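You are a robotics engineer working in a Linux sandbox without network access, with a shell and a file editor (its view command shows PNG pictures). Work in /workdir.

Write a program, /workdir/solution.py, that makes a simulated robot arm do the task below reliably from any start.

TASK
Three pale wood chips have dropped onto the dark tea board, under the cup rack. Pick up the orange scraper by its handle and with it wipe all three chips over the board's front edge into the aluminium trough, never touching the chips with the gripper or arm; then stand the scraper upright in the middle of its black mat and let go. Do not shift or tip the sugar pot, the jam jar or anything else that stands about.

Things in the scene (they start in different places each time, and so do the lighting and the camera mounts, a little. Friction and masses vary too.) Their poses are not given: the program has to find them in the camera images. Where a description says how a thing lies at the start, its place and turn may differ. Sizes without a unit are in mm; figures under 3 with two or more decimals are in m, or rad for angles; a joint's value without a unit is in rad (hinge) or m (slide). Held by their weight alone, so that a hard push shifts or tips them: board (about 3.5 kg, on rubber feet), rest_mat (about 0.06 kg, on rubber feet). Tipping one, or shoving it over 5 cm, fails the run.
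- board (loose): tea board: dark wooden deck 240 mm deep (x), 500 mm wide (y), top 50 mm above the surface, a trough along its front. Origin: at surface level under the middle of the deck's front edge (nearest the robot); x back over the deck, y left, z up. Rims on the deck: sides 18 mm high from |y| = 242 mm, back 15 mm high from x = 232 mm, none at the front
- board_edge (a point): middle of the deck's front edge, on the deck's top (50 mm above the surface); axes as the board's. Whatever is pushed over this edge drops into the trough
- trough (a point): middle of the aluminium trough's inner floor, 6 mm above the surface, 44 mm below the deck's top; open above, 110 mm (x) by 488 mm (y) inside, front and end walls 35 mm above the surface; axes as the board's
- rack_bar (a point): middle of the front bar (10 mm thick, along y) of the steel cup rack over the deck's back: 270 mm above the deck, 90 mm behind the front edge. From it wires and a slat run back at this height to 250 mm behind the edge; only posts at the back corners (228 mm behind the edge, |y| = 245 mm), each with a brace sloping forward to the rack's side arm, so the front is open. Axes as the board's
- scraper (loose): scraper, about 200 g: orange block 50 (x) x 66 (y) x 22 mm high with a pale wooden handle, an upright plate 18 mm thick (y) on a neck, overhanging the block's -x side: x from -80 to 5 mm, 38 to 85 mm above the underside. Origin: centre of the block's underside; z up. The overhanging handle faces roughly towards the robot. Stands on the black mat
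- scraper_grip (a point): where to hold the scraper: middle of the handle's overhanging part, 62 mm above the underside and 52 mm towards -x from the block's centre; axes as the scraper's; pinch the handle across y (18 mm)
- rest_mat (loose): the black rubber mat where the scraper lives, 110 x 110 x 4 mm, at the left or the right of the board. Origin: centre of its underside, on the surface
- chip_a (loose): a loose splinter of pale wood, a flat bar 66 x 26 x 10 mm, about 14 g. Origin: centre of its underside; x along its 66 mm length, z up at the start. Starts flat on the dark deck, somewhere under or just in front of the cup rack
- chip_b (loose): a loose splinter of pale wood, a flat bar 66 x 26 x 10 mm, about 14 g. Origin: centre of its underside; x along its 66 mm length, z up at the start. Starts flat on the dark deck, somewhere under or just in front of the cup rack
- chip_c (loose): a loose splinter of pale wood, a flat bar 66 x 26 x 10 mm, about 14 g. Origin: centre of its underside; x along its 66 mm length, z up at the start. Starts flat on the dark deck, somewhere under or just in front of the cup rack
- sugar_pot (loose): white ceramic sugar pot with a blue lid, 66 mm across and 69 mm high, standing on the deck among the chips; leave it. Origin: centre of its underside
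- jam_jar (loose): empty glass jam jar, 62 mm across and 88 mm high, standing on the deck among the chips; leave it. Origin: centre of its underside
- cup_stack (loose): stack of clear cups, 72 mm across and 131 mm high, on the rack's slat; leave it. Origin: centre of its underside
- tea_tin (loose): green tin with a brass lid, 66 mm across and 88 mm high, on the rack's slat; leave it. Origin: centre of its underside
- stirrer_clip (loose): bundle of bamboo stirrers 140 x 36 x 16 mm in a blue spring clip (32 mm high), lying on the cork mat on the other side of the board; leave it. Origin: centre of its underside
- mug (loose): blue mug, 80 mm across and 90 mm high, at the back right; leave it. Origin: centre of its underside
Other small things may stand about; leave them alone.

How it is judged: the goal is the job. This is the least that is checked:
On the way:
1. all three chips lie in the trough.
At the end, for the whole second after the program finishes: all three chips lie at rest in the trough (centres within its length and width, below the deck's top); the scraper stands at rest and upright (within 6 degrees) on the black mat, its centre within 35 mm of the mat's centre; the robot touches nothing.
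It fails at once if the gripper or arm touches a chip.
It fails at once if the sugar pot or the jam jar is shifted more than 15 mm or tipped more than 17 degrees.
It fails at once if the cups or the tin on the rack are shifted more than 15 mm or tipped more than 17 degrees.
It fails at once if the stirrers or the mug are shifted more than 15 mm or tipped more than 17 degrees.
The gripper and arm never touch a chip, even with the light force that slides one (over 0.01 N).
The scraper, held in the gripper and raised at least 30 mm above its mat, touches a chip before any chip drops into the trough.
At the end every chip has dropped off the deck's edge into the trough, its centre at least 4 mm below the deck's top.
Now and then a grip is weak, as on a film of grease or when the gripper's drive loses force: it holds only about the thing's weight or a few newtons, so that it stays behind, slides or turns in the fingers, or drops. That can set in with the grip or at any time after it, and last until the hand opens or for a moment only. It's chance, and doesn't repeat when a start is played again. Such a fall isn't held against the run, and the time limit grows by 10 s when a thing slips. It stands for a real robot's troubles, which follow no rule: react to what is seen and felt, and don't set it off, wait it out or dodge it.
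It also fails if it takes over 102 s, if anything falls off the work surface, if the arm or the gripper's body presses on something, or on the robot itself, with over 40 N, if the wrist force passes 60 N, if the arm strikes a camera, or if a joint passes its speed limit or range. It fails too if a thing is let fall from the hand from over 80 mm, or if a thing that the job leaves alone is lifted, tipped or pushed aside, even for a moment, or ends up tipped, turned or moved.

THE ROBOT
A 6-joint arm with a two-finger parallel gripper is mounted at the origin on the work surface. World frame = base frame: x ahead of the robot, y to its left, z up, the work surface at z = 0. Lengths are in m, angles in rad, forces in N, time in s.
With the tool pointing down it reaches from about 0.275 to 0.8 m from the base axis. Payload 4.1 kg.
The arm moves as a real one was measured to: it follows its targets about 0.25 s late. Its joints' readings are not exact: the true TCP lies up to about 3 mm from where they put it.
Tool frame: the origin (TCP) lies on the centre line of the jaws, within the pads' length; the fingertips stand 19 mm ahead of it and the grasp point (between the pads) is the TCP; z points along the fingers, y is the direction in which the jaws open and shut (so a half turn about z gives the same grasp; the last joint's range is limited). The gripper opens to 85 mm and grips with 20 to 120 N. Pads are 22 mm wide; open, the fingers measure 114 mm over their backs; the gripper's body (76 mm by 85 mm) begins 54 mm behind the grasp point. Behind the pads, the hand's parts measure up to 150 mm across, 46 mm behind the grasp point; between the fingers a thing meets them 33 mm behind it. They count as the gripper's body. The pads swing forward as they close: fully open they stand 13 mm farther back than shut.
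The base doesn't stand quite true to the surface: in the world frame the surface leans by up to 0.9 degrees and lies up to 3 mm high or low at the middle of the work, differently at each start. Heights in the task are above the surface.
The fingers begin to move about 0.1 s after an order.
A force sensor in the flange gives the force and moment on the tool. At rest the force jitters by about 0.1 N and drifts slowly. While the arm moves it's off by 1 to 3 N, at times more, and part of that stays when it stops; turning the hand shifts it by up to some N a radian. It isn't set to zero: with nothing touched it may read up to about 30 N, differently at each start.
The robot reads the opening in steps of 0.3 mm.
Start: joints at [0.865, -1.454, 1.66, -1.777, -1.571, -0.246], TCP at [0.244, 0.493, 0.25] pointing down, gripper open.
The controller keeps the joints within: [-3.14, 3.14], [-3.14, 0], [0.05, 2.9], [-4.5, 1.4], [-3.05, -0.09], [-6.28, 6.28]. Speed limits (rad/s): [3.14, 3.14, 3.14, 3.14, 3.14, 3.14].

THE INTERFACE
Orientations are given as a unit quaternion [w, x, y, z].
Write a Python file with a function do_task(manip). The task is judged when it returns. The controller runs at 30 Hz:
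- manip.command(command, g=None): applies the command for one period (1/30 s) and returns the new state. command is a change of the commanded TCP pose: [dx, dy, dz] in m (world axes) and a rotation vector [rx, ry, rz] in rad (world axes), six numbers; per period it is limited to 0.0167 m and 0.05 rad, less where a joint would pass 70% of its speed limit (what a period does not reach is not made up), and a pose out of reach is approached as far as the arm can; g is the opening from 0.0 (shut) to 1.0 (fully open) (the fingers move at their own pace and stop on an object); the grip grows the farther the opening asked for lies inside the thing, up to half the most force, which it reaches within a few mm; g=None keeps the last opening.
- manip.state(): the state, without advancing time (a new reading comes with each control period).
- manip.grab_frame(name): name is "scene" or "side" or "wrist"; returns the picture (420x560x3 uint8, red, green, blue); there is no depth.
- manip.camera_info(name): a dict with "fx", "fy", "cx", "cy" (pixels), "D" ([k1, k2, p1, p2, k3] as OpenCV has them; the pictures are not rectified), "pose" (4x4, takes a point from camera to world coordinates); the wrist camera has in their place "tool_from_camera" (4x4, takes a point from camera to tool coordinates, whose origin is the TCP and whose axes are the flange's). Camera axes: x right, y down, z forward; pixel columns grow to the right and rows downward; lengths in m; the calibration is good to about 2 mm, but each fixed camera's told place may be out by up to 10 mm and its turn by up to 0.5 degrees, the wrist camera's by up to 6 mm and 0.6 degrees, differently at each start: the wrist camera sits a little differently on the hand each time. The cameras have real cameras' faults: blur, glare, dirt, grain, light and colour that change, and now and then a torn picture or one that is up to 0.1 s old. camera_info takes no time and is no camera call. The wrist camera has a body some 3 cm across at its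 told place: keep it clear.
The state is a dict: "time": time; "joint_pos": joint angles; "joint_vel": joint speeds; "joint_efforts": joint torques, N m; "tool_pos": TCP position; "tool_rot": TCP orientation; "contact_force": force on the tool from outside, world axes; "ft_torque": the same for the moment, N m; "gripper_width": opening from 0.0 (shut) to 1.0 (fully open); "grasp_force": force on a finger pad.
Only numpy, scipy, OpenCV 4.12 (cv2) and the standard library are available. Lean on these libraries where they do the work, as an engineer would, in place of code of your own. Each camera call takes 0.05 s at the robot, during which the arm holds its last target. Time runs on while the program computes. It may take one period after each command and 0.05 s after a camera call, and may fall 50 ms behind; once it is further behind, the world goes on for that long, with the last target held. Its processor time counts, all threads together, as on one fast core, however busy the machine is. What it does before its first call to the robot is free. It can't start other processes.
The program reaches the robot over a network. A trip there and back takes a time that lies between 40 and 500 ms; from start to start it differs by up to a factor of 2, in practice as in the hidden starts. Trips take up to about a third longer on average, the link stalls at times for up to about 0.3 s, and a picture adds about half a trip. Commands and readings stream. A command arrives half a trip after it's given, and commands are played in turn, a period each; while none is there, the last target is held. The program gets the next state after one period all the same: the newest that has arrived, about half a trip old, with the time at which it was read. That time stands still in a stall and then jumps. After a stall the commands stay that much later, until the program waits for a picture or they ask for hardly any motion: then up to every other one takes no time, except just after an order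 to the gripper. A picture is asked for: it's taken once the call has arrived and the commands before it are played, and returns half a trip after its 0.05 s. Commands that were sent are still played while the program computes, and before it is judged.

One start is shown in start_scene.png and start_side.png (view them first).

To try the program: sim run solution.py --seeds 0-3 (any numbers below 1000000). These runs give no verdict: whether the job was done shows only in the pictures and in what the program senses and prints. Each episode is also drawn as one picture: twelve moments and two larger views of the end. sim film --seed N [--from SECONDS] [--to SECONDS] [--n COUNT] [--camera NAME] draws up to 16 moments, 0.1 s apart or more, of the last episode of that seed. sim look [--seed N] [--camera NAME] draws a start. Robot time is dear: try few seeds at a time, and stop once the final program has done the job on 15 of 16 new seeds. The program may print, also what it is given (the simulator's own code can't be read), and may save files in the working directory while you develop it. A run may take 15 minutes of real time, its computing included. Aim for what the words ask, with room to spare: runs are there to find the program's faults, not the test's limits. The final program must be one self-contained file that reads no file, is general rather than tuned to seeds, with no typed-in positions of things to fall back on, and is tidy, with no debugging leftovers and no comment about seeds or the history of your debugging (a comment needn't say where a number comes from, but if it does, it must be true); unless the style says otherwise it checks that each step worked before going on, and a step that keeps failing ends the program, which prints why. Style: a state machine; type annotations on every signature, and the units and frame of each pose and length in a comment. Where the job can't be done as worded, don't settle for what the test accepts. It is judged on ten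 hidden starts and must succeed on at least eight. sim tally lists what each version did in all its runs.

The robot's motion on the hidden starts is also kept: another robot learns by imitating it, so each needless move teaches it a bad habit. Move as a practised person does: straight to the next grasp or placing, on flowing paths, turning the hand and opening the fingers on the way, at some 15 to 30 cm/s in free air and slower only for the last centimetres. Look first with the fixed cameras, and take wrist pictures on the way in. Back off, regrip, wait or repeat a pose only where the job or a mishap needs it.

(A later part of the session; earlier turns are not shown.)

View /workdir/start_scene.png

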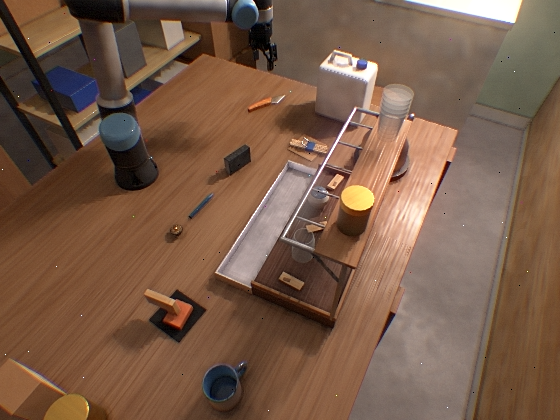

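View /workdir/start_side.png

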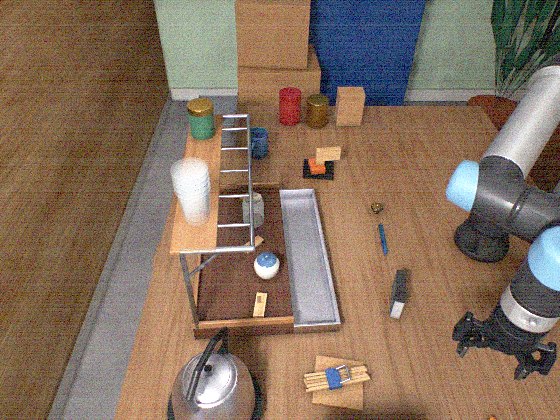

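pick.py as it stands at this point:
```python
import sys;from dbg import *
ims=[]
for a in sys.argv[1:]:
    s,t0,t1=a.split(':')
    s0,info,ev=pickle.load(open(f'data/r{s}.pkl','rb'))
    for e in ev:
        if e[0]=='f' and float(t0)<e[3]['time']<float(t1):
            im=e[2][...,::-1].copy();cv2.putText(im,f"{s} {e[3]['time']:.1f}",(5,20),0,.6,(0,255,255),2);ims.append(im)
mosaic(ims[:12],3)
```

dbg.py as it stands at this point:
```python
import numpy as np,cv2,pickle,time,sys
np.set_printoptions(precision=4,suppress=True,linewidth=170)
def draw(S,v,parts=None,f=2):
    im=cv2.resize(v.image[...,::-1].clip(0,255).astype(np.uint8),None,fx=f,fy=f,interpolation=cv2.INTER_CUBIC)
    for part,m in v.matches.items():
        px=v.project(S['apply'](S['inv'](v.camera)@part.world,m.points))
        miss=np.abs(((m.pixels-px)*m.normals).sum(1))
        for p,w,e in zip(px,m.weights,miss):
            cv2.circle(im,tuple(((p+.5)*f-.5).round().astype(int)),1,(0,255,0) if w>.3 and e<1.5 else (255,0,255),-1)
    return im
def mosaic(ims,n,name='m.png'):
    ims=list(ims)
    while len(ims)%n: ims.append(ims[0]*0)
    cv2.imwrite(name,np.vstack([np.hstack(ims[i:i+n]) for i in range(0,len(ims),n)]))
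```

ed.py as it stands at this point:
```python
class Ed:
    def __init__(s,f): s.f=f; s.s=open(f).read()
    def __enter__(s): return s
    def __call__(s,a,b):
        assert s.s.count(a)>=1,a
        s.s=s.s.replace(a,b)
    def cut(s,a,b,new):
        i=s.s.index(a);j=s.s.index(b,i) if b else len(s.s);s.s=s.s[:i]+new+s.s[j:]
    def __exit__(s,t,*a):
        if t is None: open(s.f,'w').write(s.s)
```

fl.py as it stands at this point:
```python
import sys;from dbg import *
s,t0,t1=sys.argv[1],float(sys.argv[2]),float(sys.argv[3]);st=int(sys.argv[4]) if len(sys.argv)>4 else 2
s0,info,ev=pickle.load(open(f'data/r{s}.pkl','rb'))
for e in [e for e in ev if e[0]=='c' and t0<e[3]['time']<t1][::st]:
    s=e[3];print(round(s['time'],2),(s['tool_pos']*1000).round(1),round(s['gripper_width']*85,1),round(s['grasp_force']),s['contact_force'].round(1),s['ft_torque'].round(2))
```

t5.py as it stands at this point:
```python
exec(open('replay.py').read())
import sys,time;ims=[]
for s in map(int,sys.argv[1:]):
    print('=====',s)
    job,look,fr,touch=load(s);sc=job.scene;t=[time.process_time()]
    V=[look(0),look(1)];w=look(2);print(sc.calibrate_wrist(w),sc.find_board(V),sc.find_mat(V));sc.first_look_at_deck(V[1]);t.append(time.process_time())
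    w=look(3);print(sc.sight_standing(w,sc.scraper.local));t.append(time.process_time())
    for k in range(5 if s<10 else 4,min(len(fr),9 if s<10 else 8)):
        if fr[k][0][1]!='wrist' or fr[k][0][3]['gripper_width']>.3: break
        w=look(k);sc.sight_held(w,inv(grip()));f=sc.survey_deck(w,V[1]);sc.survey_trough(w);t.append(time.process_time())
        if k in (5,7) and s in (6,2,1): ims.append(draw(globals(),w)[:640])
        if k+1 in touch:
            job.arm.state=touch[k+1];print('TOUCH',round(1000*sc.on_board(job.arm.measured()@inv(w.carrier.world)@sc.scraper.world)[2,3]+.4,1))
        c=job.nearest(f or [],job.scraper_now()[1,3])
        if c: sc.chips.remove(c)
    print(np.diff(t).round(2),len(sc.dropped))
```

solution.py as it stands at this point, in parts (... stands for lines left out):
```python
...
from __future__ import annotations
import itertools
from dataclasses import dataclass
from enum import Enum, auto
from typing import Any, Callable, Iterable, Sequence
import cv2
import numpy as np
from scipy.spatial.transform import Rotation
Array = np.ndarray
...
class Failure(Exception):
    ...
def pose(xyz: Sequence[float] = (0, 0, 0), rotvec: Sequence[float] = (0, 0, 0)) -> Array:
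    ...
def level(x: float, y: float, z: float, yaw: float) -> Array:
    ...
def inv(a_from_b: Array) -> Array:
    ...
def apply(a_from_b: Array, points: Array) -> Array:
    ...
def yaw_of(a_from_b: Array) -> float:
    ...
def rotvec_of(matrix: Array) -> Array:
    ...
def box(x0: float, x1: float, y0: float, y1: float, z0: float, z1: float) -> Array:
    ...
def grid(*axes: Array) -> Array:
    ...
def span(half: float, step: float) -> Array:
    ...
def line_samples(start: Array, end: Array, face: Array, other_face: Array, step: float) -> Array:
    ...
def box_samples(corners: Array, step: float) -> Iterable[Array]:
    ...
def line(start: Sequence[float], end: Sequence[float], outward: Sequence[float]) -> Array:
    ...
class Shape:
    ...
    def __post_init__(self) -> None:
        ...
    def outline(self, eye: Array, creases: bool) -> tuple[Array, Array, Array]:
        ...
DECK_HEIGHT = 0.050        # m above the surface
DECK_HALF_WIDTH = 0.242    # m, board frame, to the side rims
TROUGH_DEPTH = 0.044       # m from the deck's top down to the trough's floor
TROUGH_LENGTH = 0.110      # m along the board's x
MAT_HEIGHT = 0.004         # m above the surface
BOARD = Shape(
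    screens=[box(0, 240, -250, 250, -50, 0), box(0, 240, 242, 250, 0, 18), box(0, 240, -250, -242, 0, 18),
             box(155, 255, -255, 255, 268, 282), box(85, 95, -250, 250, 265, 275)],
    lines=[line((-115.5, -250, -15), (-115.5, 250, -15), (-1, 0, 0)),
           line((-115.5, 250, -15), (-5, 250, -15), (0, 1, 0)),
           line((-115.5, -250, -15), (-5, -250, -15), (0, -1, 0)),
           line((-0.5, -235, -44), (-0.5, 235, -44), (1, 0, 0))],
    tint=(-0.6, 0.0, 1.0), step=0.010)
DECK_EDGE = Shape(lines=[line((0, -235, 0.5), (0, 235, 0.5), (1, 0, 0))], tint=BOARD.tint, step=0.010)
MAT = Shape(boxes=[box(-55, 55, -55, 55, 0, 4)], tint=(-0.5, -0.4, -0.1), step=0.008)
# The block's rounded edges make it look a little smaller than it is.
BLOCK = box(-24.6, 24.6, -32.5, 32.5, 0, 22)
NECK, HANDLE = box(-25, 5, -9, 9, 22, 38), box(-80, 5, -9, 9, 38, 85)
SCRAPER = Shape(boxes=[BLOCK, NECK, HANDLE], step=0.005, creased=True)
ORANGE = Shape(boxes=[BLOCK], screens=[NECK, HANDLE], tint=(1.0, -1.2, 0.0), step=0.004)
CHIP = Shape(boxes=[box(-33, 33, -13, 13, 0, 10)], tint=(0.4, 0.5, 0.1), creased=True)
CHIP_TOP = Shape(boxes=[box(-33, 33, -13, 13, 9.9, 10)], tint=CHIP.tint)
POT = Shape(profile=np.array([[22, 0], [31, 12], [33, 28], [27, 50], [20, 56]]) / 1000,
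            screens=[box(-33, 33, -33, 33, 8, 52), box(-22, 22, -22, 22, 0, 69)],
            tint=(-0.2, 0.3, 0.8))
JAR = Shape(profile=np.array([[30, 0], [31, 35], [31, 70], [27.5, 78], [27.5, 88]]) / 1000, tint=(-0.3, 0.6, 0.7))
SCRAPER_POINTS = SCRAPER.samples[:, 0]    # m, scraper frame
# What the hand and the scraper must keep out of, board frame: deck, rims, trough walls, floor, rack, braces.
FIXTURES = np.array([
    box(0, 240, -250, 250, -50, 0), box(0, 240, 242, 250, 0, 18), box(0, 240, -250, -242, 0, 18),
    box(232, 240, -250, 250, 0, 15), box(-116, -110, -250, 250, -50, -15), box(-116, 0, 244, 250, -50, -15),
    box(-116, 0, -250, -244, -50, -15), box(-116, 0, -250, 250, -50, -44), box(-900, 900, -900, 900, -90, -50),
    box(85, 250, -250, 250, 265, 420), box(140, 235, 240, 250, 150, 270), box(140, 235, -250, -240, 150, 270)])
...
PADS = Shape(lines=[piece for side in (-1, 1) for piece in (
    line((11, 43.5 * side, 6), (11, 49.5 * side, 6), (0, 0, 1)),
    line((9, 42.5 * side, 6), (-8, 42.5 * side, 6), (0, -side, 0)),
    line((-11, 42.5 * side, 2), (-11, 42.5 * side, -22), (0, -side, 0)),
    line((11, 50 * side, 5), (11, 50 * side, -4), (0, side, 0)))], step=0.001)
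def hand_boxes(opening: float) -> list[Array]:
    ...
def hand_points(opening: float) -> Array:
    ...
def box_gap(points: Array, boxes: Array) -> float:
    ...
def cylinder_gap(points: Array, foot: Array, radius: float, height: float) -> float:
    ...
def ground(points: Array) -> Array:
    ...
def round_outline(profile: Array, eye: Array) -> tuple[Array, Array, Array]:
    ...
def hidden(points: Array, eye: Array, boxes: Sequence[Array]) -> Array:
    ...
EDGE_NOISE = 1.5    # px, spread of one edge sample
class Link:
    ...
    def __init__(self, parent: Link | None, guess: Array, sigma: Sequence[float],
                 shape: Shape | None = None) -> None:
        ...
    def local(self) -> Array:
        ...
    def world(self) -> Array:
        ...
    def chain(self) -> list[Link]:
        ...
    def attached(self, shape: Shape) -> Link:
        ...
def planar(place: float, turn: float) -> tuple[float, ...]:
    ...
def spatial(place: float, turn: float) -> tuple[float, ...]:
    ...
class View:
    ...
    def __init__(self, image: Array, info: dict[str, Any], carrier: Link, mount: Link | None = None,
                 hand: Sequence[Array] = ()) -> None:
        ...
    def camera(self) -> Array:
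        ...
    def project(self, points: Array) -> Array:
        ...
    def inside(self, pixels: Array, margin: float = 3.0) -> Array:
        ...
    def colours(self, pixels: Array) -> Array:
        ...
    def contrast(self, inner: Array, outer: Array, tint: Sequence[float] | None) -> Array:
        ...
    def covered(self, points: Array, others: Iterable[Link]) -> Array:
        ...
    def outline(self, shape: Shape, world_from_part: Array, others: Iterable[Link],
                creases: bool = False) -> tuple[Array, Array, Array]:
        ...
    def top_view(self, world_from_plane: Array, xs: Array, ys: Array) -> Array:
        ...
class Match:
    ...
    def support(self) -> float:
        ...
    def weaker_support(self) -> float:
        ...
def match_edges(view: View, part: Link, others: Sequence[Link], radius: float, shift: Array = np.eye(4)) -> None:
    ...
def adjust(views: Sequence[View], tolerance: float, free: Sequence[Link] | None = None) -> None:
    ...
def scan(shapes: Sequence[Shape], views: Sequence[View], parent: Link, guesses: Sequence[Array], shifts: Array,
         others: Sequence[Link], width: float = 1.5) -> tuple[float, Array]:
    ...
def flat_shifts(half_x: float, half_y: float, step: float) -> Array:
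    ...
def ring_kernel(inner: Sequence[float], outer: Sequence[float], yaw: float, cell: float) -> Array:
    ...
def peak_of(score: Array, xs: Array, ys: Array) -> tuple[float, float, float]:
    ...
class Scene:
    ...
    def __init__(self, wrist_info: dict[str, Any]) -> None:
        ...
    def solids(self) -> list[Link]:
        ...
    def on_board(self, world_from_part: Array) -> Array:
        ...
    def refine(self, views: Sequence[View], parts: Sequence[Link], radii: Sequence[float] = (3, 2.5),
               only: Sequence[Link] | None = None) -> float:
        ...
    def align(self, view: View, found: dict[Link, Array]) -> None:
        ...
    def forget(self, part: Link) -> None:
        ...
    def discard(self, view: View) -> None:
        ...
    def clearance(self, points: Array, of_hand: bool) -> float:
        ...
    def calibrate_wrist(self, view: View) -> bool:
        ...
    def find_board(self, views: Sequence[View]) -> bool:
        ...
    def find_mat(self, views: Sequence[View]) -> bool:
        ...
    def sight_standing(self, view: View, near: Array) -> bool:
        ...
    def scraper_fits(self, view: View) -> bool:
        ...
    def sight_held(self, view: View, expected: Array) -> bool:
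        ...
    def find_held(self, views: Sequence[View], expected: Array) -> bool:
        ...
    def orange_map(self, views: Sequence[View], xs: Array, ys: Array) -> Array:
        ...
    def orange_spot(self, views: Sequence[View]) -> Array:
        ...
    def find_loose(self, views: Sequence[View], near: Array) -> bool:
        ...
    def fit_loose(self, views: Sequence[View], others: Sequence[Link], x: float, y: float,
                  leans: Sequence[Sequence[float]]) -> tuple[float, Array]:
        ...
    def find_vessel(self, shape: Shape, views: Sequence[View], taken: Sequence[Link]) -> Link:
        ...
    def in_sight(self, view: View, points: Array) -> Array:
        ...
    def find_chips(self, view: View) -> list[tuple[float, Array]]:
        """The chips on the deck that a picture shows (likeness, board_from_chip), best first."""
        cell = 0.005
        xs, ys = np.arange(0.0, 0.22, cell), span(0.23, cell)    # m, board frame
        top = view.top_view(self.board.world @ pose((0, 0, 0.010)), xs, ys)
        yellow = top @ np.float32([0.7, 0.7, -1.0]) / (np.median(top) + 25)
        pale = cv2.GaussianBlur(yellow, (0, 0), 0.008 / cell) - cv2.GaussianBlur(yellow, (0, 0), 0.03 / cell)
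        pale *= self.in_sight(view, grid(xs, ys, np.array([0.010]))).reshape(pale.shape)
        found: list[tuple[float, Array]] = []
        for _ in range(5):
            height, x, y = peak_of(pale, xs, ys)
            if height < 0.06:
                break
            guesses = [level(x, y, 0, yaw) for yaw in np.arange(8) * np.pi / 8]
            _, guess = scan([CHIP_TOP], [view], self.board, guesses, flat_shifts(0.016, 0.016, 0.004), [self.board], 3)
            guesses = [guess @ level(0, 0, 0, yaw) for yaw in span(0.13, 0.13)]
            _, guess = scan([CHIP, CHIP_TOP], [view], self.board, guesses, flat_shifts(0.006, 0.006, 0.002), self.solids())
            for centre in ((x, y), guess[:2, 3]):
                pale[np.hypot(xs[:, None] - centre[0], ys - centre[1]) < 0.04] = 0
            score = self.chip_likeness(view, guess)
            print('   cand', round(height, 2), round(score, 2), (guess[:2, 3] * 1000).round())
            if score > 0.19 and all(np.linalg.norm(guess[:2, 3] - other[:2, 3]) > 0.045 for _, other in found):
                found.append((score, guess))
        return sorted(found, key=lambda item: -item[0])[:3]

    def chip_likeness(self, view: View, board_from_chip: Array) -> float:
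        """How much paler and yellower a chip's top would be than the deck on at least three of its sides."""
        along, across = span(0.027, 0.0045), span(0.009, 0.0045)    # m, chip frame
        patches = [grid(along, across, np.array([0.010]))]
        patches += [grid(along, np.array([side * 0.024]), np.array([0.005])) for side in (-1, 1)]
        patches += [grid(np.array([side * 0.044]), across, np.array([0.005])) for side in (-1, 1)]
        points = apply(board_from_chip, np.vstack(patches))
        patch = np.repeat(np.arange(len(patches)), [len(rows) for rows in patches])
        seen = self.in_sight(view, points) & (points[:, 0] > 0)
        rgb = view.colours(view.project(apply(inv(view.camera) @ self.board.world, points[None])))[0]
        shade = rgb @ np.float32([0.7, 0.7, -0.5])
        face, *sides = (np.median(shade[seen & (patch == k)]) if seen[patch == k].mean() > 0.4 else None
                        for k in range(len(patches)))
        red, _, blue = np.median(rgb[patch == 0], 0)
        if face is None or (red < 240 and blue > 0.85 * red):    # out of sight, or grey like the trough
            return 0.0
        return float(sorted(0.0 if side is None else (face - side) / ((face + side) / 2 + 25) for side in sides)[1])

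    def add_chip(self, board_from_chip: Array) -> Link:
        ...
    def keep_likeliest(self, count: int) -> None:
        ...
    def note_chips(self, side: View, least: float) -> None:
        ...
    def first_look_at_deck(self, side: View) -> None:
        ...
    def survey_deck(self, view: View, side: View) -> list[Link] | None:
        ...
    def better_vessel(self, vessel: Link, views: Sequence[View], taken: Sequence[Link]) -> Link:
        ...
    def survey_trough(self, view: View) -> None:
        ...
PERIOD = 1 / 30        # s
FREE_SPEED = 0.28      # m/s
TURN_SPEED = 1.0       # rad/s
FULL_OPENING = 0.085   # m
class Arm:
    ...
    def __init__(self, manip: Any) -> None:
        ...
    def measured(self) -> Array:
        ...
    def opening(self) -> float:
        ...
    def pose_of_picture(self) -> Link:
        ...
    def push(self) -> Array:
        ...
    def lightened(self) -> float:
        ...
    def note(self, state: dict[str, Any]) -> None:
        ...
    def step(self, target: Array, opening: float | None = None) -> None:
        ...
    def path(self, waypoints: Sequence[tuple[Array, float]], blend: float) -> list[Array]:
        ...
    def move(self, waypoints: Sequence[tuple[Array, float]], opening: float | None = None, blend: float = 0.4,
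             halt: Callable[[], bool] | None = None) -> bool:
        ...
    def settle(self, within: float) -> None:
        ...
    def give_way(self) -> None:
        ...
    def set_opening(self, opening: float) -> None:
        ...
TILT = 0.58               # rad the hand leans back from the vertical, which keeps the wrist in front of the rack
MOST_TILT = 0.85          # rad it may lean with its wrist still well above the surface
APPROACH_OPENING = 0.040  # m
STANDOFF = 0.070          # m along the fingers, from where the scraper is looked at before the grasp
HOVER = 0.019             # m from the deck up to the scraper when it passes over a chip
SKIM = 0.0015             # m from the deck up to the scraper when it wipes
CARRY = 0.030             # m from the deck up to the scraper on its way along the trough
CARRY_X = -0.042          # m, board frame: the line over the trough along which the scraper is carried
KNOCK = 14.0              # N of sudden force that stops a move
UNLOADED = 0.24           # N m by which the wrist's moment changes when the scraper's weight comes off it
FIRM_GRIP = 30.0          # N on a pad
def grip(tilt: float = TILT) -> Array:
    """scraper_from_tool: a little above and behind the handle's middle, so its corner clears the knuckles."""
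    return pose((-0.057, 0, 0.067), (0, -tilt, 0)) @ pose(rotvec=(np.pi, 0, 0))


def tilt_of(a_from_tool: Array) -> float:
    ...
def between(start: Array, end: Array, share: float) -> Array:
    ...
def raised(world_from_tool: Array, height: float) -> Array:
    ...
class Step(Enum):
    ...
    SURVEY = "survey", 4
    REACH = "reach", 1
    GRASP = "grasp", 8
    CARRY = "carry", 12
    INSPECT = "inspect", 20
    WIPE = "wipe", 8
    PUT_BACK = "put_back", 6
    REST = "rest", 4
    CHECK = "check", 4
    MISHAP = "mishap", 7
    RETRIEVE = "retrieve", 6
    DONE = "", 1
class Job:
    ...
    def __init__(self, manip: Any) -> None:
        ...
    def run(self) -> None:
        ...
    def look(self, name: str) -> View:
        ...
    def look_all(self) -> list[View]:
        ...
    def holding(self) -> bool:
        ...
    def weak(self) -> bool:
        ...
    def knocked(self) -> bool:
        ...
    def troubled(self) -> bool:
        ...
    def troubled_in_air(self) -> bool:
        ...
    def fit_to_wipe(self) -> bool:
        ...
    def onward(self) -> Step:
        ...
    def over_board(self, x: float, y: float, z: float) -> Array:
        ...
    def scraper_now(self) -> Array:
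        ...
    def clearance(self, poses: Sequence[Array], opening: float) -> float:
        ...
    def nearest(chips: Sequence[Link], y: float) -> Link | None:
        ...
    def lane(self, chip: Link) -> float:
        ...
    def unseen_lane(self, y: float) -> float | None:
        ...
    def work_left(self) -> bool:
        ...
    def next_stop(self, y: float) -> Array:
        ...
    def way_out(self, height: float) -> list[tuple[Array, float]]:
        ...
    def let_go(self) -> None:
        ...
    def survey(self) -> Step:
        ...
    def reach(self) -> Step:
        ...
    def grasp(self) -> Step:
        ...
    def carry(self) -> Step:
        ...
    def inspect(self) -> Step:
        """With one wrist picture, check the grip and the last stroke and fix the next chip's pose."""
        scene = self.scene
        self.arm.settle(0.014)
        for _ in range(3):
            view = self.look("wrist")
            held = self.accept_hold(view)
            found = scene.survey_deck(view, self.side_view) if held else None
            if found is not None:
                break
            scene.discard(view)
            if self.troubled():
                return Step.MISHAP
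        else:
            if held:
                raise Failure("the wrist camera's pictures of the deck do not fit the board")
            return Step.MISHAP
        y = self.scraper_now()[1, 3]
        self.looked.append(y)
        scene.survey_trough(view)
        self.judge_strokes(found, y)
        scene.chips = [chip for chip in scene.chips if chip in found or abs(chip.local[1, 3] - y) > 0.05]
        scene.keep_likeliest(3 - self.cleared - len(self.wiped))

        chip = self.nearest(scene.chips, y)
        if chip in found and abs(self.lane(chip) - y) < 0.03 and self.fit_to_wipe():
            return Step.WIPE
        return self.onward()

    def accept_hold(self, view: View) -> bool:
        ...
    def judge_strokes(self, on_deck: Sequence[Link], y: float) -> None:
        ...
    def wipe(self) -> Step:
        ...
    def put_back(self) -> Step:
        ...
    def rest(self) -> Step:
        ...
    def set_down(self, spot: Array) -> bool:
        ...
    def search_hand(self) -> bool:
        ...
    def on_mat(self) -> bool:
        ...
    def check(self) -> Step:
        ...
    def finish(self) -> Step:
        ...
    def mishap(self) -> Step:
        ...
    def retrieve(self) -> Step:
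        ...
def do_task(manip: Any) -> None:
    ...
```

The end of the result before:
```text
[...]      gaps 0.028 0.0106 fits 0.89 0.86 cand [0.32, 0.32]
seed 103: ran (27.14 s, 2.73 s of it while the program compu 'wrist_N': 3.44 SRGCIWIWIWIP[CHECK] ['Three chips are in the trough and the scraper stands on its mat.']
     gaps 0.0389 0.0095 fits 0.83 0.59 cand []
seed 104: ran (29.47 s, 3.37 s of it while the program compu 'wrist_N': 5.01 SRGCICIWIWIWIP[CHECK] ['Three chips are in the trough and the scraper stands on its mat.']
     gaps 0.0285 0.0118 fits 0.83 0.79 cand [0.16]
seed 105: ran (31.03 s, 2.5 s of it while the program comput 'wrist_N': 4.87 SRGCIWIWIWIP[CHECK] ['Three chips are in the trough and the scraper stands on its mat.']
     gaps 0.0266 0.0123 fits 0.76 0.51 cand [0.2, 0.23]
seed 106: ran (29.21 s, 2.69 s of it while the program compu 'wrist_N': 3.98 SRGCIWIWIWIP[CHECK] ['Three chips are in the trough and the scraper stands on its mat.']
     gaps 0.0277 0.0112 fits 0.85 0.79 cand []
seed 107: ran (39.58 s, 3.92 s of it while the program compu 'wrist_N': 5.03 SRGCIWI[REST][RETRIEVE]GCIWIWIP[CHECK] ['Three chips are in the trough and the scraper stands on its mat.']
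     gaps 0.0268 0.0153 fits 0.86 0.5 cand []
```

```bash
cd /workdir; for s in 104 105 107; do sed -n "/^seed $s:/,/^seed $((s+1)):/p" last.txt | awk '!/cand/ || $3>0.12' | grep -v "trough \|gaps"| head -42; done; python3 pick.py 104:0.2:0.55 104:5:10 107:5:17 105:5:14
```

View /workdir/m.png

```text
seed 104: ran (29.47 s, 3.37 s of it while the program computed)
  peaks (forces smoothed over 0.04 s; joint_speed as a share of its limit): {'wrist_N': 5.01, 'joint_speed': 0.3}
  printed:
    KEY 3132f5
      0.0 s  SURVEY
    board [1.0, 0.9900665283203125]
    mat 0.800678551197052 [0.9673222899436951, 1.0]
       cand 0.15 0.16 [91.  6.]
      0.8 s  REACH
    standing 0.7213304959810697
    fits (0.91, 0.83)
      4.2 s  GRASP
      6.0 s  CARRY
      7.6 s  INSPECT
    held 0.79 [-1.3197  0.4646  2.0648]
    fits (0.83, 0.8)
       cand 0.48 0.59 [88.  4.]
       cand 0.48 0.62 [  72. -104.]
    deck [0.69 0.91 1.   0.9  0.96]
      8.0 s  CARRY
      9.2 s  INSPECT
    held 0.78 [-1.3714  0.3214  5.0808]
    fits (0.86, 0.79)
       cand 0.49 0.62 [  75. -107.]
       cand 0.47 0.56 [93.  2.]
       cand 0.47 0.63 [  65. -194.]
       cand 0.09 0.5 [73.  7.]
    deck [0.9  0.98 1.   0.97 0.88 0.88]
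      9.6 s  WIPE
     13.5 s  INSPECT
    held 0.76 [-1.3359 -0.9491  1.1158]
    fits (0.84, 0.81)
       cand 0.49 0.6 [  78. -105.]
       cand 0.48 0.64 [  67. -194.]
    deck [0.94 0.94 0.73 0.83 0.73]
     14.0 s  WIPE
     17.6 s  INSPECT
    held 0.77 [-1.3562 -1.4828 -1.9222]
    fits (0.91, 0.89)
       cand 0.46 0.62 [  68. -194.]
    deck [1.   0.96 0.33]
     18.2 s  WIPE
seed 105: ran (31.03 s, 2.5 s of it while the program computed)
  peaks (forces smoothed over 0.04 s; joint_speed as a share of its limit): {'wrist_N': 4.87, 'joint_speed': 0.32}
  printed:
    KEY 46dc84
      0.0 s  SURVEY
    board [1.0, 1.0]
    mat 0.9134465456008911 [1.0, 1.0]
       cand 0.16 0.36 [ 60. -97.]
       cand 0.07 0.23 [ 84. 192.]
       cand 0.06 0.2 [85.  5.]
      0.7 s  REACH
    standing 0.9217488392289862
    fits (0.86, 0.84)
      6.3 s  GRASP
      8.0 s  CARRY
      9.9 s  INSPECT
    held 0.84 [-0.0205  2.3653 -3.212 ]
    fits (0.82, 0.77)
       cand 0.67 0.76 [85.  3.]
       cand 0.64 0.65 [ 87. 197.]
       cand 0.52 0.64 [ 65. -92.]
    deck [0.97 0.97 0.8  0.69 0.81 1.  ]
     10.4 s  WIPE
     13.9 s  INSPECT
    held 0.86 [-0.1186  0.6296  4.1846]
    fits (0.9, 0.88)
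       cand 0.61 0.73 [83.  2.]
       cand 0.59 0.63 [ 86. 194.]
    deck [0.94 0.69 0.67 0.88 0.93]
     14.6 s  WIPE
     18.7 s  INSPECT
    held 0.86 [-0.1327 -0.2922  5.6222]
    fits (0.87, 0.85)
       cand 0.58 0.64 [ 84. 194.]
    deck [0.83 0.69 0.94]
     19.3 s  WIPE
     23.2 s  INSPECT
    held 0.84 [-0.1887 -0.2558  1.1788]
    fits (0.88, 0.86)
    deck [0.9  0.81 1.  ]
     23.9 s  PUT_BACK
    held 0.81 [-0.2211 -0.3451  0.396 ]
seed 107: ran (39.58 s, 3.92 s of it while the program computed)
  peaks (forces smoothed over 0.04 s; joint_speed as a share of its limit): {'wrist_N': 5.03, 'joint_speed': 0.34}
  printed:
    KEY 0473d5
      0.0 s  SURVEY
    board [1.0, 1.0]
    mat 0.9699113368988037 [1.0, 1.0]
       cand 0.61 0.76 [ 71. 190.]
       cand 0.59 0.83 [55. 94.]
       cand 0.48 0.48 [79. -7.]
       cand 0.12 0.52 [ 74. 224.]
      1.1 s  REACH
    standing 0.888558478582473
    fits (0.88, 0.85)
      6.7 s  GRASP
      8.4 s  CARRY
     10.6 s  INSPECT
    held 0.75 [  -3.2659    2.104  -115.5   ]
    fits (0.86, 0.5)
       cand 0.51 0.67 [59. 98.]
       cand 0.49 0.63 [ 78. 195.]
       cand 0.46 0.61 [82. -4.]
    deck [0.9  0.73 0.96 1.   0.88 0.92]
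     11.2 s  WIPE
     14.7 s  INSPECT
    held 0.81 [ -0.1461  -0.3111 -17.3179]
    fits (0.91, 0.83)
       cand 0.52 0.66 [ 75. 194.]
       cand 0.51 0.67 [57. 98.]
    deck [0.79 0.75 0.71 0.92 0.95]
     15.3 s  REST
     18.1 s  RETRIEVE
    find_loose 0.8208608330198677 [-0.056   0.0897 -0.0446] [-0.0109 -0.0031 -0.0001]
    options (np.float64(0.0078000000000000005), 0.015380337149028596, np.float64(0.5799999999999997))
     19.8 s  GRASP
     22.2 s  CARRY
     23.1 s  INSPECT
    held 0.86 [ -1.9843   0.4226 -53.8659]
    fits (0.92, 0.89)
       cand 0.52 0.67 [57. 96.]
       cand 0.52 0.66 [ 75. 192.]
    deck [0.75 0.94 0.76 0.92 1.  ]
```

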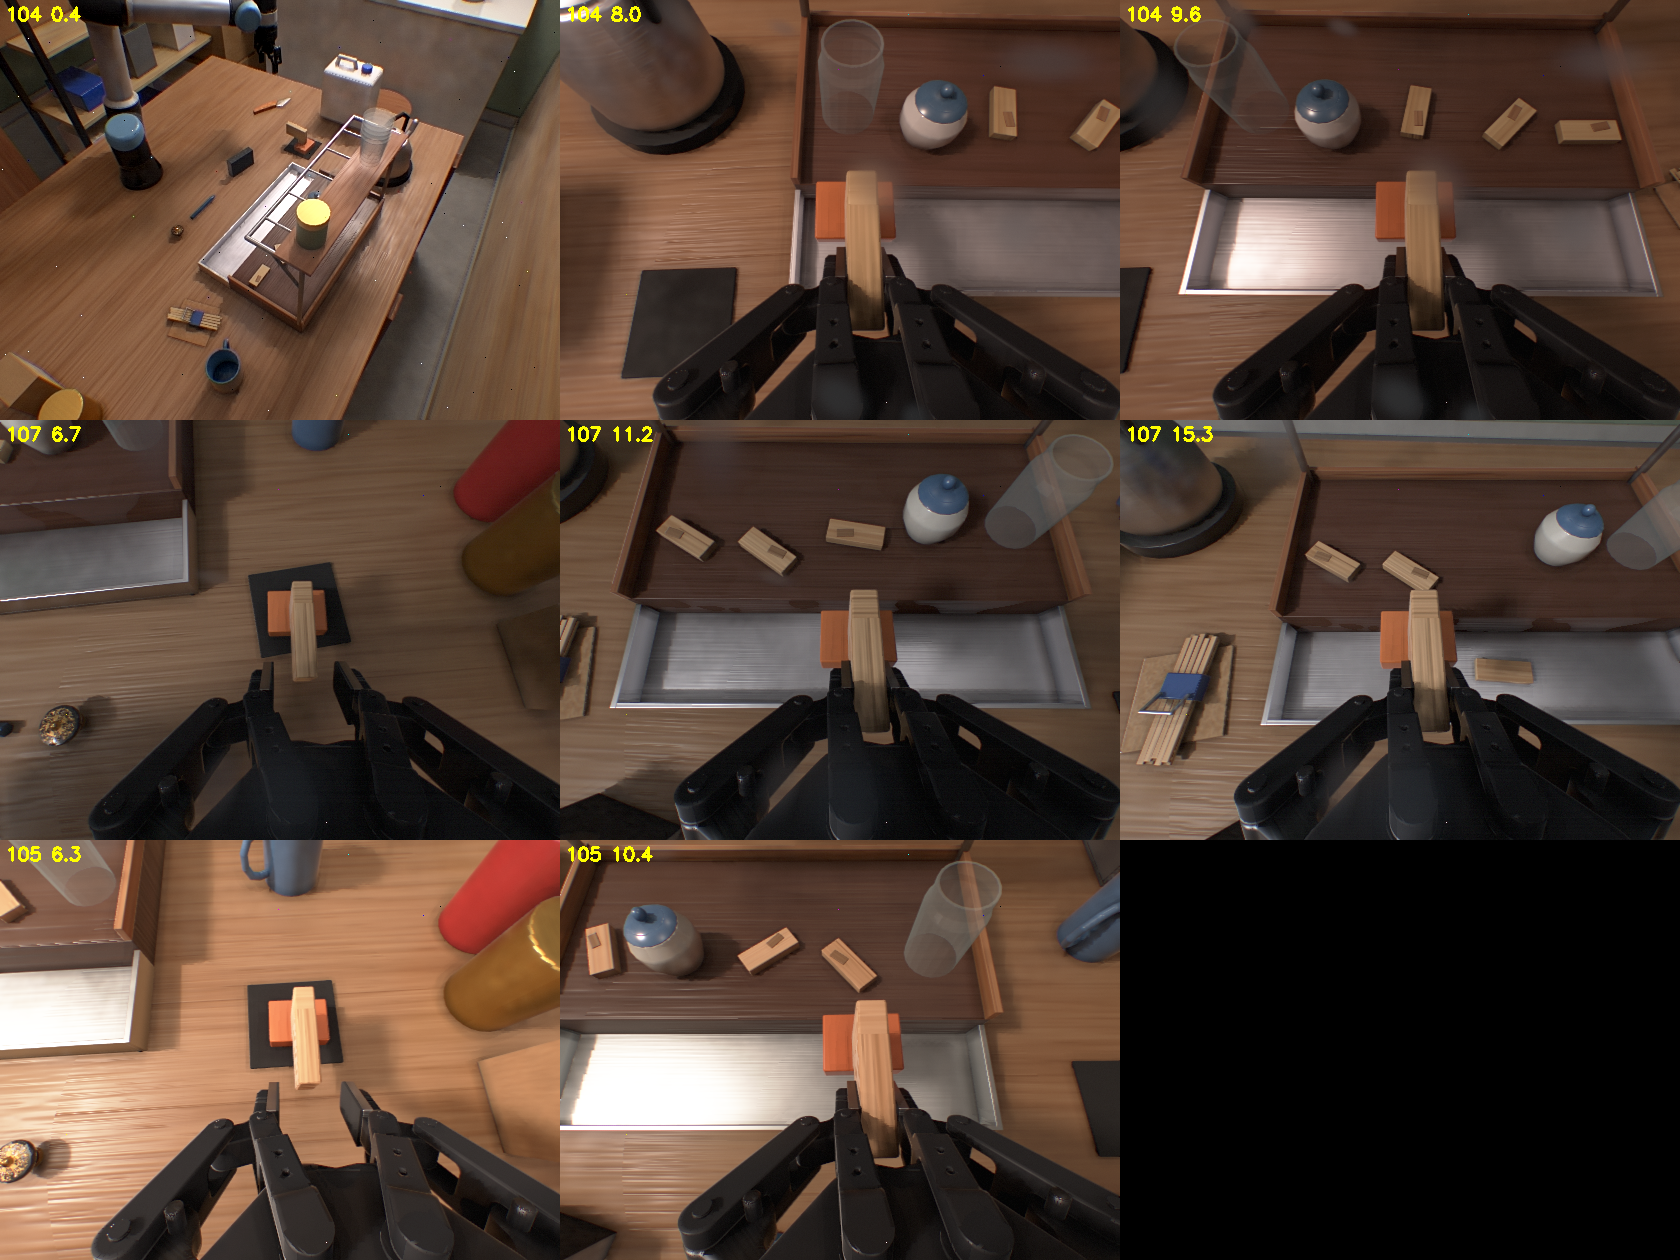

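```bash
cd /workdir; sed -n "/^seed 107:/,\$p" last.txt | grep held; python3 fl.py 107 7.9 10.9 3;python3 fl.py 107 21.6 23.2 3; python3 - <<'E'
from dbg import *
ims=[]
for s in (104,105):
    s0,info,ev=pickle.load(open(f'data/r{s}.pkl','rb'));ims.append(cv2.resize([e for e in ev if e[0]=='f'][1][2][100:400,140:420,::-1],None,fx=3,fy=3))
mosaic(ims,2)
E
```

View /workdir/m.png

```text
    held 0.75 [  -3.2659    2.104  -115.5   ]
    held 0.81 [ -0.1461  -0.3111 -17.3179]
    held 0.86 [ -1.9843   0.4226 -53.8659]
    held 0.85 [ 0.268  -0.0993 -9.2499]
    held 0.85 [  0.2925  -0.0558 -17.159 ]
    held 0.77 [  0.0286   0.5501 -15.6963]
7.92 [ 332.3 -385.7   74.4] 40.1 0 [-3.3  1.8  2.3] [ 0.    1.02 -0.2 ]
7.98 [ 333.1 -385.9   73.1] 40.1 0 [-3.6  1.9  2.4] [-0.01  1.04 -0.21]
8.12 [ 333.8 -386.    71.8] 40.1 0 [-3.7  1.2  1.8] [ 0.01  1.01 -0.19]
8.2 [ 334.  -386.    71.5] 39.5 0 [-3.9  1.2  2.4] [-0.01  1.04 -0.2 ]
8.31 [ 334.1 -386.    71.3] 24.2 0 [-4.1  1.8  2.4] [-0.    1.03 -0.22]
8.41 [ 334.2 -386.    71.3] 17.2 59 [-4.8  2.7  5.1] [ 0.44  0.72 -0.01]
8.52 [ 334.2 -386.    71.3] 17.2 59 [-5.4  3.2  6.2] [0.57 0.76 0.08]
8.6 [ 334.2 -386.    71.3] 17.2 59 [-5.7  3.4  6.2] [0.61 0.76 0.1 ]
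8.71 [ 334.2 -386.1   71.3] 17.2 59 [-5.6  3.5  6.6] [0.64 0.77 0.12]
8.78 [ 334.2 -386.1   71.3] 17.2 59 [-5.4  2.8  5.4] [0.52 0.78 0.06]
8.92 [ 334.1 -385.9   71.9] 17.2 58 [-3.5  1.8 -1.1] [ 0.05  1.53 -0.18]
8.99 [ 334.  -385.9   74.1] 17.2 58 [-4.   1.5 -0.8] [ 0.05  1.56 -0.2 ]
9.1 [ 334.  -385.9   81.9] 17.2 58 [-3.1  1.9 -1.9] [ 0.07  1.54 -0.22]
9.21 [ 334.2 -386.    95.9] 17.2 58 [-4.3  3.  -1.3] [ 0.02  1.52 -0.24]
9.3 [ 334.8 -384.4  110.4] 17.2 58 [-4.8  1.8 -1.2] [-0.07  1.49 -0.33]
9.38 [ 336.5 -378.8  122.3] 17.2 58 [-4.4  1.6  0.2] [-0.11  1.44 -0.32]
9.5 [ 341.5 -362.1  133.7] 17.2 59 [-2.4  0.7  0.9] [-0.15  1.12 -0.32]
9.61 [ 348.2 -339.4  139. ] 17.2 61 [-2.8  1.  -1. ] [-0.04  1.34 -0.24]
9.69 [ 354.2 -319.3  141.1] 17.2 61 [-3.4  1.1 -0.1] [-0.01  1.44 -0.22]
9.8 [ 362.4 -291.7  142.6] 17.2 61 [-3.5  0.8 -1.2] [-0.01  1.46 -0.21]
9.9 [ 370.1 -265.4  143.2] 17.2 61 [-4.3  1.  -1.4] [-0.    1.45 -0.23]
10.02 [ 379.2 -234.3  143.7] 17.2 61 [-3.3  2.2 -1.2] [-0.03  1.48 -0.21]
10.12 [ 387.  -207.5  143.8] 17.2 61 [-3.4  0.5 -1.4] [-0.05  1.47 -0.19]
10.21 [ 394.1 -182.9  144. ] 17.2 61 [-1.1  1.8 -0.8] [-0.05  1.46 -0.21]
10.31 [ 401.8 -156.1  144.1] 17.2 61 [-3.1  1.4 -0.7] [-0.06  1.47 -0.21]
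10.4 [ 408.8 -131.6  144.2] 17.2 61 [-3.6  0.3  0. ] [-0.06  1.45 -0.19]
10.48 [ 415.2 -109.3  144.3] 17.2 61 [-3.8  1.8 -1.1] [-0.08  1.47 -0.19]
10.58 [422.7 -82.8 144.5] 17.2 61 [-2.8  1.6 -1.7] [-0.04  1.45 -0.18]
10.72 [431.3 -51.4 144.8] 17.2 61 [-2.3  3.  -0.2] [ 0.04  1.4  -0.1 ]
10.8 [434.9 -37.3 145. ] 17.2 61 [-3.3  2.7  0.1] [ 0.04  1.42 -0.1 ]
21.62 [418.1  73.2  77.4] 40.1 0 [-3.6  2.2  1.8] [-0.07  1.02 -0.21]
21.72 [420.1  73.3  74.4] 40.1 0 [-3.5  2.1  1.2] [-0.07  1.01 -0.21]
21.83 [421.4  73.4  72.4] 40.1 0 [-3.3  2.2  1.6] [-0.07  1.01 -0.22]
21.92 [421.8  73.5  71.8] 40.1 0 [-3.8  2.2  1.7] [-0.08  1.02 -0.22]
22.02 [422.1  73.5  71.4] 32.8 0 [-3.8  1.5  1.2] [-0.07  1.   -0.2 ]
22.12 [422.2  73.5  71.3] 18.2 3 [-4.7  0.1  2.8] [ 0.02  1.09 -0.2 ]
22.21 [422.4  73.5  71.4] 17.2 60 [-5.3  1.4  6.1] [ 0.16  0.84 -0.13]
22.33 [422.4  73.6  71.4] 17.2 60 [-4.3  1.8  5. ] [ 0.19  0.71 -0.12]
22.43 [422.4  73.6  71.4] 17.2 60 [-4.9  2.   5.5] [ 0.21  0.77 -0.09]
22.53 [422.4  73.6  71.4] 17.2 60 [-4.5  2.   5.3] [ 0.24  0.76 -0.1 ]
22.61 [422.4  73.6  71.4] 17.2 59 [-3.   2.1  2.4] [ 0.14  0.82 -0.13]
22.73 [422.1  73.5  72.8] 17.2 59 [-3.3  1.7 -0.3] [-0.09  1.39 -0.22]
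22.82 [422.1  73.5  78.1] 17.2 59 [-4.  1. -3.] [-0.09  2.05 -0.23]
22.92 [422.4  73.4  87.5] 17.2 59 [-3.   2.5 -2.3] [-0.06  1.53 -0.22]
23.03 [424.   73.6 104.8] 17.2 59 [-4.1  1.2 -0.4] [-0.09  1.52 -0.23]
23.13 [427.   74.5 120.3] 17.2 59 [-4.1  2.2 -0.8] [-0.07  1.42 -0.23]
```

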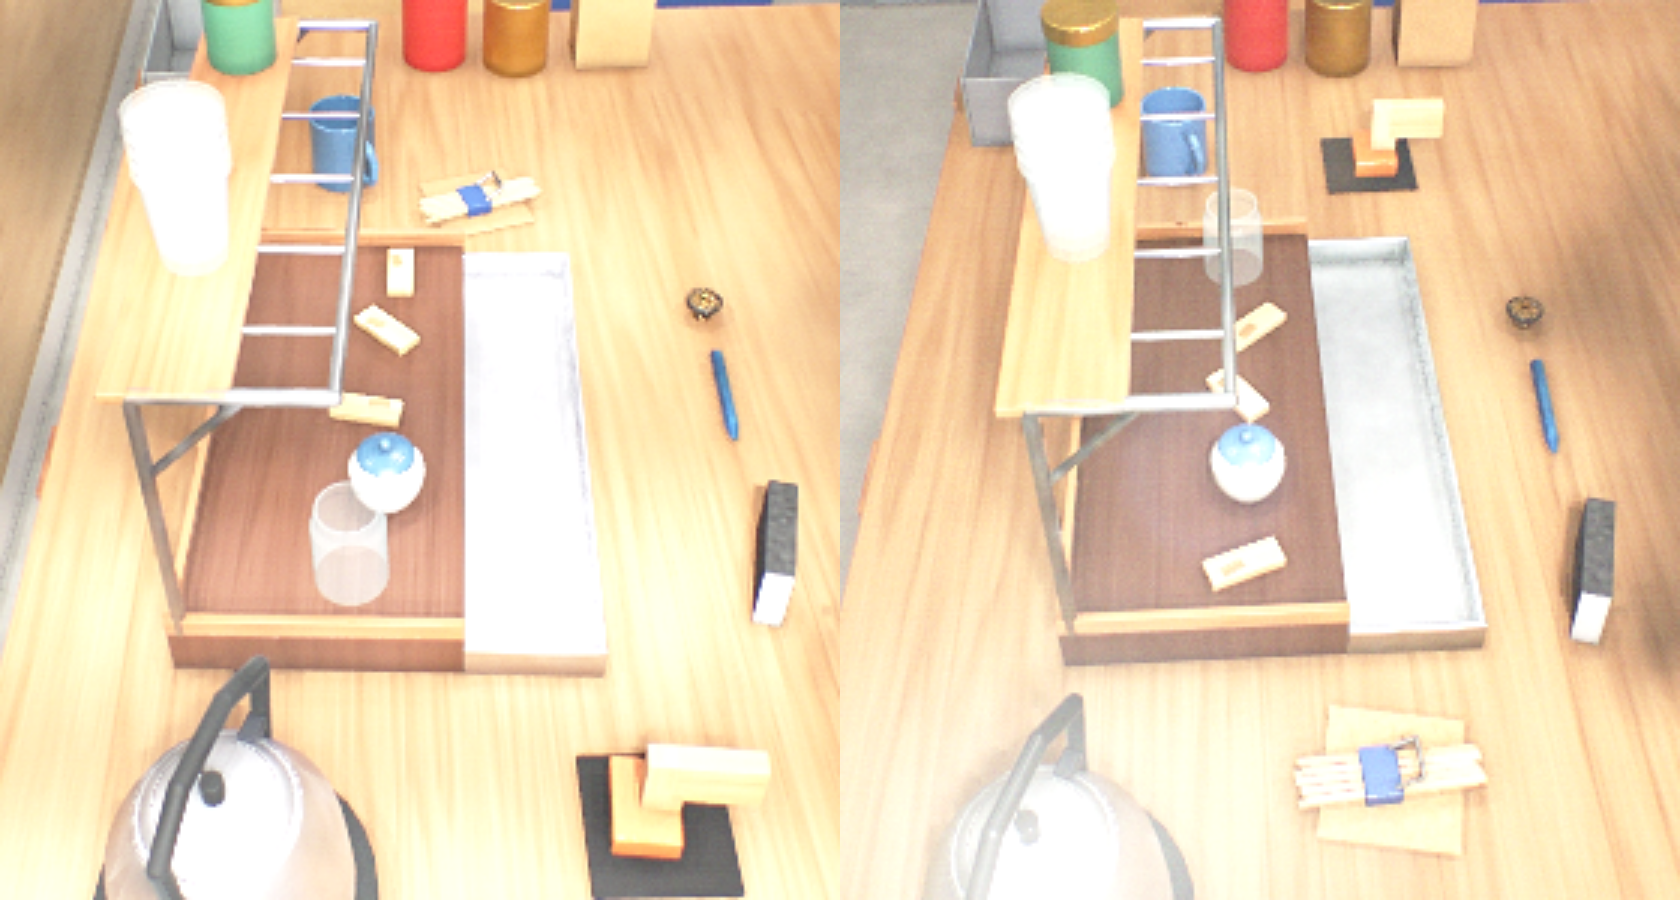

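```bash
cd /workdir; python3 - <<'E'
from ed import Ed
with Ed('p1.py') as r:
    r("POT = Shape(","PALE_WOOD = np.float32([0.1, 1.0, -0.5])    # RGB weights that set a chip off from the deck, glare and grey metal\nPOT = Shape(")
with Ed('p2.py') as r:
    r("top @ np.float32([0.7, 0.7, -1.0]) / (np.median(top) + 25)","top @ PALE_WOOD / (np.median(top) + 25)")
    r("rgb @ np.float32([0.7, 0.7, -0.5])","rgb @ PALE_WOOD")
with Ed('p3.py') as r:
    r("pose((-0.057, 0, 0.067)","pose((-0.056, 0, 0.065)")
    r("        y = self.scraper_now()[1, 3]\n        self.looked","        self.hold = inv(scene.scraper.world) @ view.carrier.world    # as refined along with the deck\n        y = self.scraper_now()[1, 3]\n        self.looked")
with Ed('t5.py') as r:
    r("inv(grip()));f=","inv(pose((-.001,0,.002))@grip()));f=")
    r("    w=look(3);","    print('SIDE',[(round(sc.evidence[c]/.4,2),*(c.local[:2,3]*1000).round().astype(int).tolist()) for c in sc.chips])\n    w=look(3);")
    r("        if k in (5,7)","        print('FOUND',len(f))\n        if k in (5,7)")
E
cat p1.py p2.py p3.py > solution.py
export OMP_NUM_THREADS=1 OPENBLAS_NUM_THREADS=1; echo 1 2 3 4 5 6 7 8 10 11 12 13 14 21 24 100 101 102 103 104 105 106 | xargs -n1 -P4 sh -c 'python3 t5.py $0 > o_$0.txt 2>&1'; for f in o_*.txt; do awk '/SIDE/{w=1} !/cand/ || (w && $3>0.1 && $3<0.45)' $f | grep  "==\|SIDE\|cand\|Err\|FOUND" | tr '\n' ' '| sed 's/FOUND//g'; echo; done; rm o_*.txt
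```

```text
===== 1 SIDE [(0.58, 87, -97), (0.54, 68, -197)]    cand 0.27 0.38 [ 91. -96.]  3    cand 0.31 0.34 [100.   2.]  2    cand 0.31 0.35 [100.   2.]  2    cand 0.31 0.36 [100.   0.]  1 
===== 10 SIDE [(0.6, 68, -103), (0.6, 82, 91), (0.6, 92, -200)]  2    cand 0.34 0.42 [84. 97.]  2    cand 0.12 0.16 [149. 210.]  1  0 
===== 100 SIDE [(0.6, 77, 195), (0.6, 82, 88), (0.23, 99, -199)]  2  2  1  0 
===== 101 SIDE [(0.6, 94, 196), (0.6, 90, -99)]  3  2  1  0 
===== 102 SIDE [(0.46, 79, -107), (0.43, 66, 187), (0.4, 76, -2)]    cand 0.31 0.44 [ 70. 192.]  3    cand 0.32 0.42 [ 65. 192.]  2  1  0 
===== 103 SIDE [(0.6, 85, 191), (0.6, 75, 98), (0.6, 55, 0)]  3  2  1  0 
===== 104 SIDE [(0.33, 169, -6), (0.32, 77, -105), (0.32, 67, -191)]  2  3  2  1 
===== 105 SIDE [(0.43, 63, -97), (0.31, 83, 189)]  3  2  1  0 
===== 106 SIDE [(0.56, 66, 199), (0.55, 67, -200), (0.47, 61, -5)]    cand 0.11 0.12 [122.  96.]  2  2  1  0 
===== 11 SIDE [(0.6, 60, -3), (0.6, 95, 95), (0.31, 62, -197)]  2  2  1    cand 0.14 0.12 [122. -82.]  0 
===== 12 SIDE [(0.6, 97, -99), (0.59, 100, -193), (0.51, 65, 4)]    cand 0.23 0.39 [101. -94.]    cand 0.21 0.41 [  99. -188.]    cand 0.14 0.12 [ 85. -20.]  2    cand 0.19 0.25 [66.  5.]  2    cand 0.32 0.43 [65.  6.]    cand 0.12 0.11 [103. 191.]  1  0 
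===== 13 SIDE [(0.6, 80, 98), (0.6, 60, -5)]    cand 0.36 0.38 [ 85. 102.]  3  2    cand 0.16 0.15 [ 10. 196.]    cand 0.09 0.11 [ 106. -181.]  1  0 
===== 14 SIDE [(0.34, 55, -106), (0.28, 61, 200), (0.26, 95, -198)]  1  1 
===== 2 SIDE [(0.6, 95, -101), (0.6, 81, 199), (0.58, 58, -7)]  3  2  1    cand 0.11 0.11 [137. 118.]    cand 0.08 0.15 [108. 118.]  0 
===== 21 SIDE [(0.6, 83, -198), (0.6, 76, 97), (0.48, 75, -94)]  2  2  1  0 
===== 24 SIDE [(0.6, 94, 89), (0.6, 74, 3)]  3    cand 0.08 0.11 [120. 212.]  2    cand 0.11 0.11 [150. 209.]  1  0 
===== 3 SIDE [(0.6, 88, 196), (0.6, 95, -203), (0.6, 81, -102)]  2  2  1  0 
===== 4 SIDE [(0.6, 77, -99), (0.6, 98, -193), (0.57, 65, -1)]  3  2    cand 0.15 0.12 [136. 148.]  1  0 
===== 5 SIDE [(0.55, 56, 1), (0.34, 75, 91)]    cand 0.27 0.38 [  59. -191.]  3  2    cand 0.1 0.12 [108. -92.]  0    cand 0.1 0.15 [106. -89.]  0 
===== 6 SIDE [(0.6, 59, -206), (0.6, 67, 202), (0.35, 78, -107)]  1  2  1    cand 0.09 0.11 [70. 20.]  0 
===== 7 SIDE [(0.57, 62, -197), (0.39, 63, 98), (0.34, 77, -102)]  3  2  1    cand 0.09 0.2 [ 183. -105.]  1 
===== 8 SIDE [(0.48, 68, 89), (0.42, 73, -1), (0.36, 59, -200)]  2  2  1  0
```

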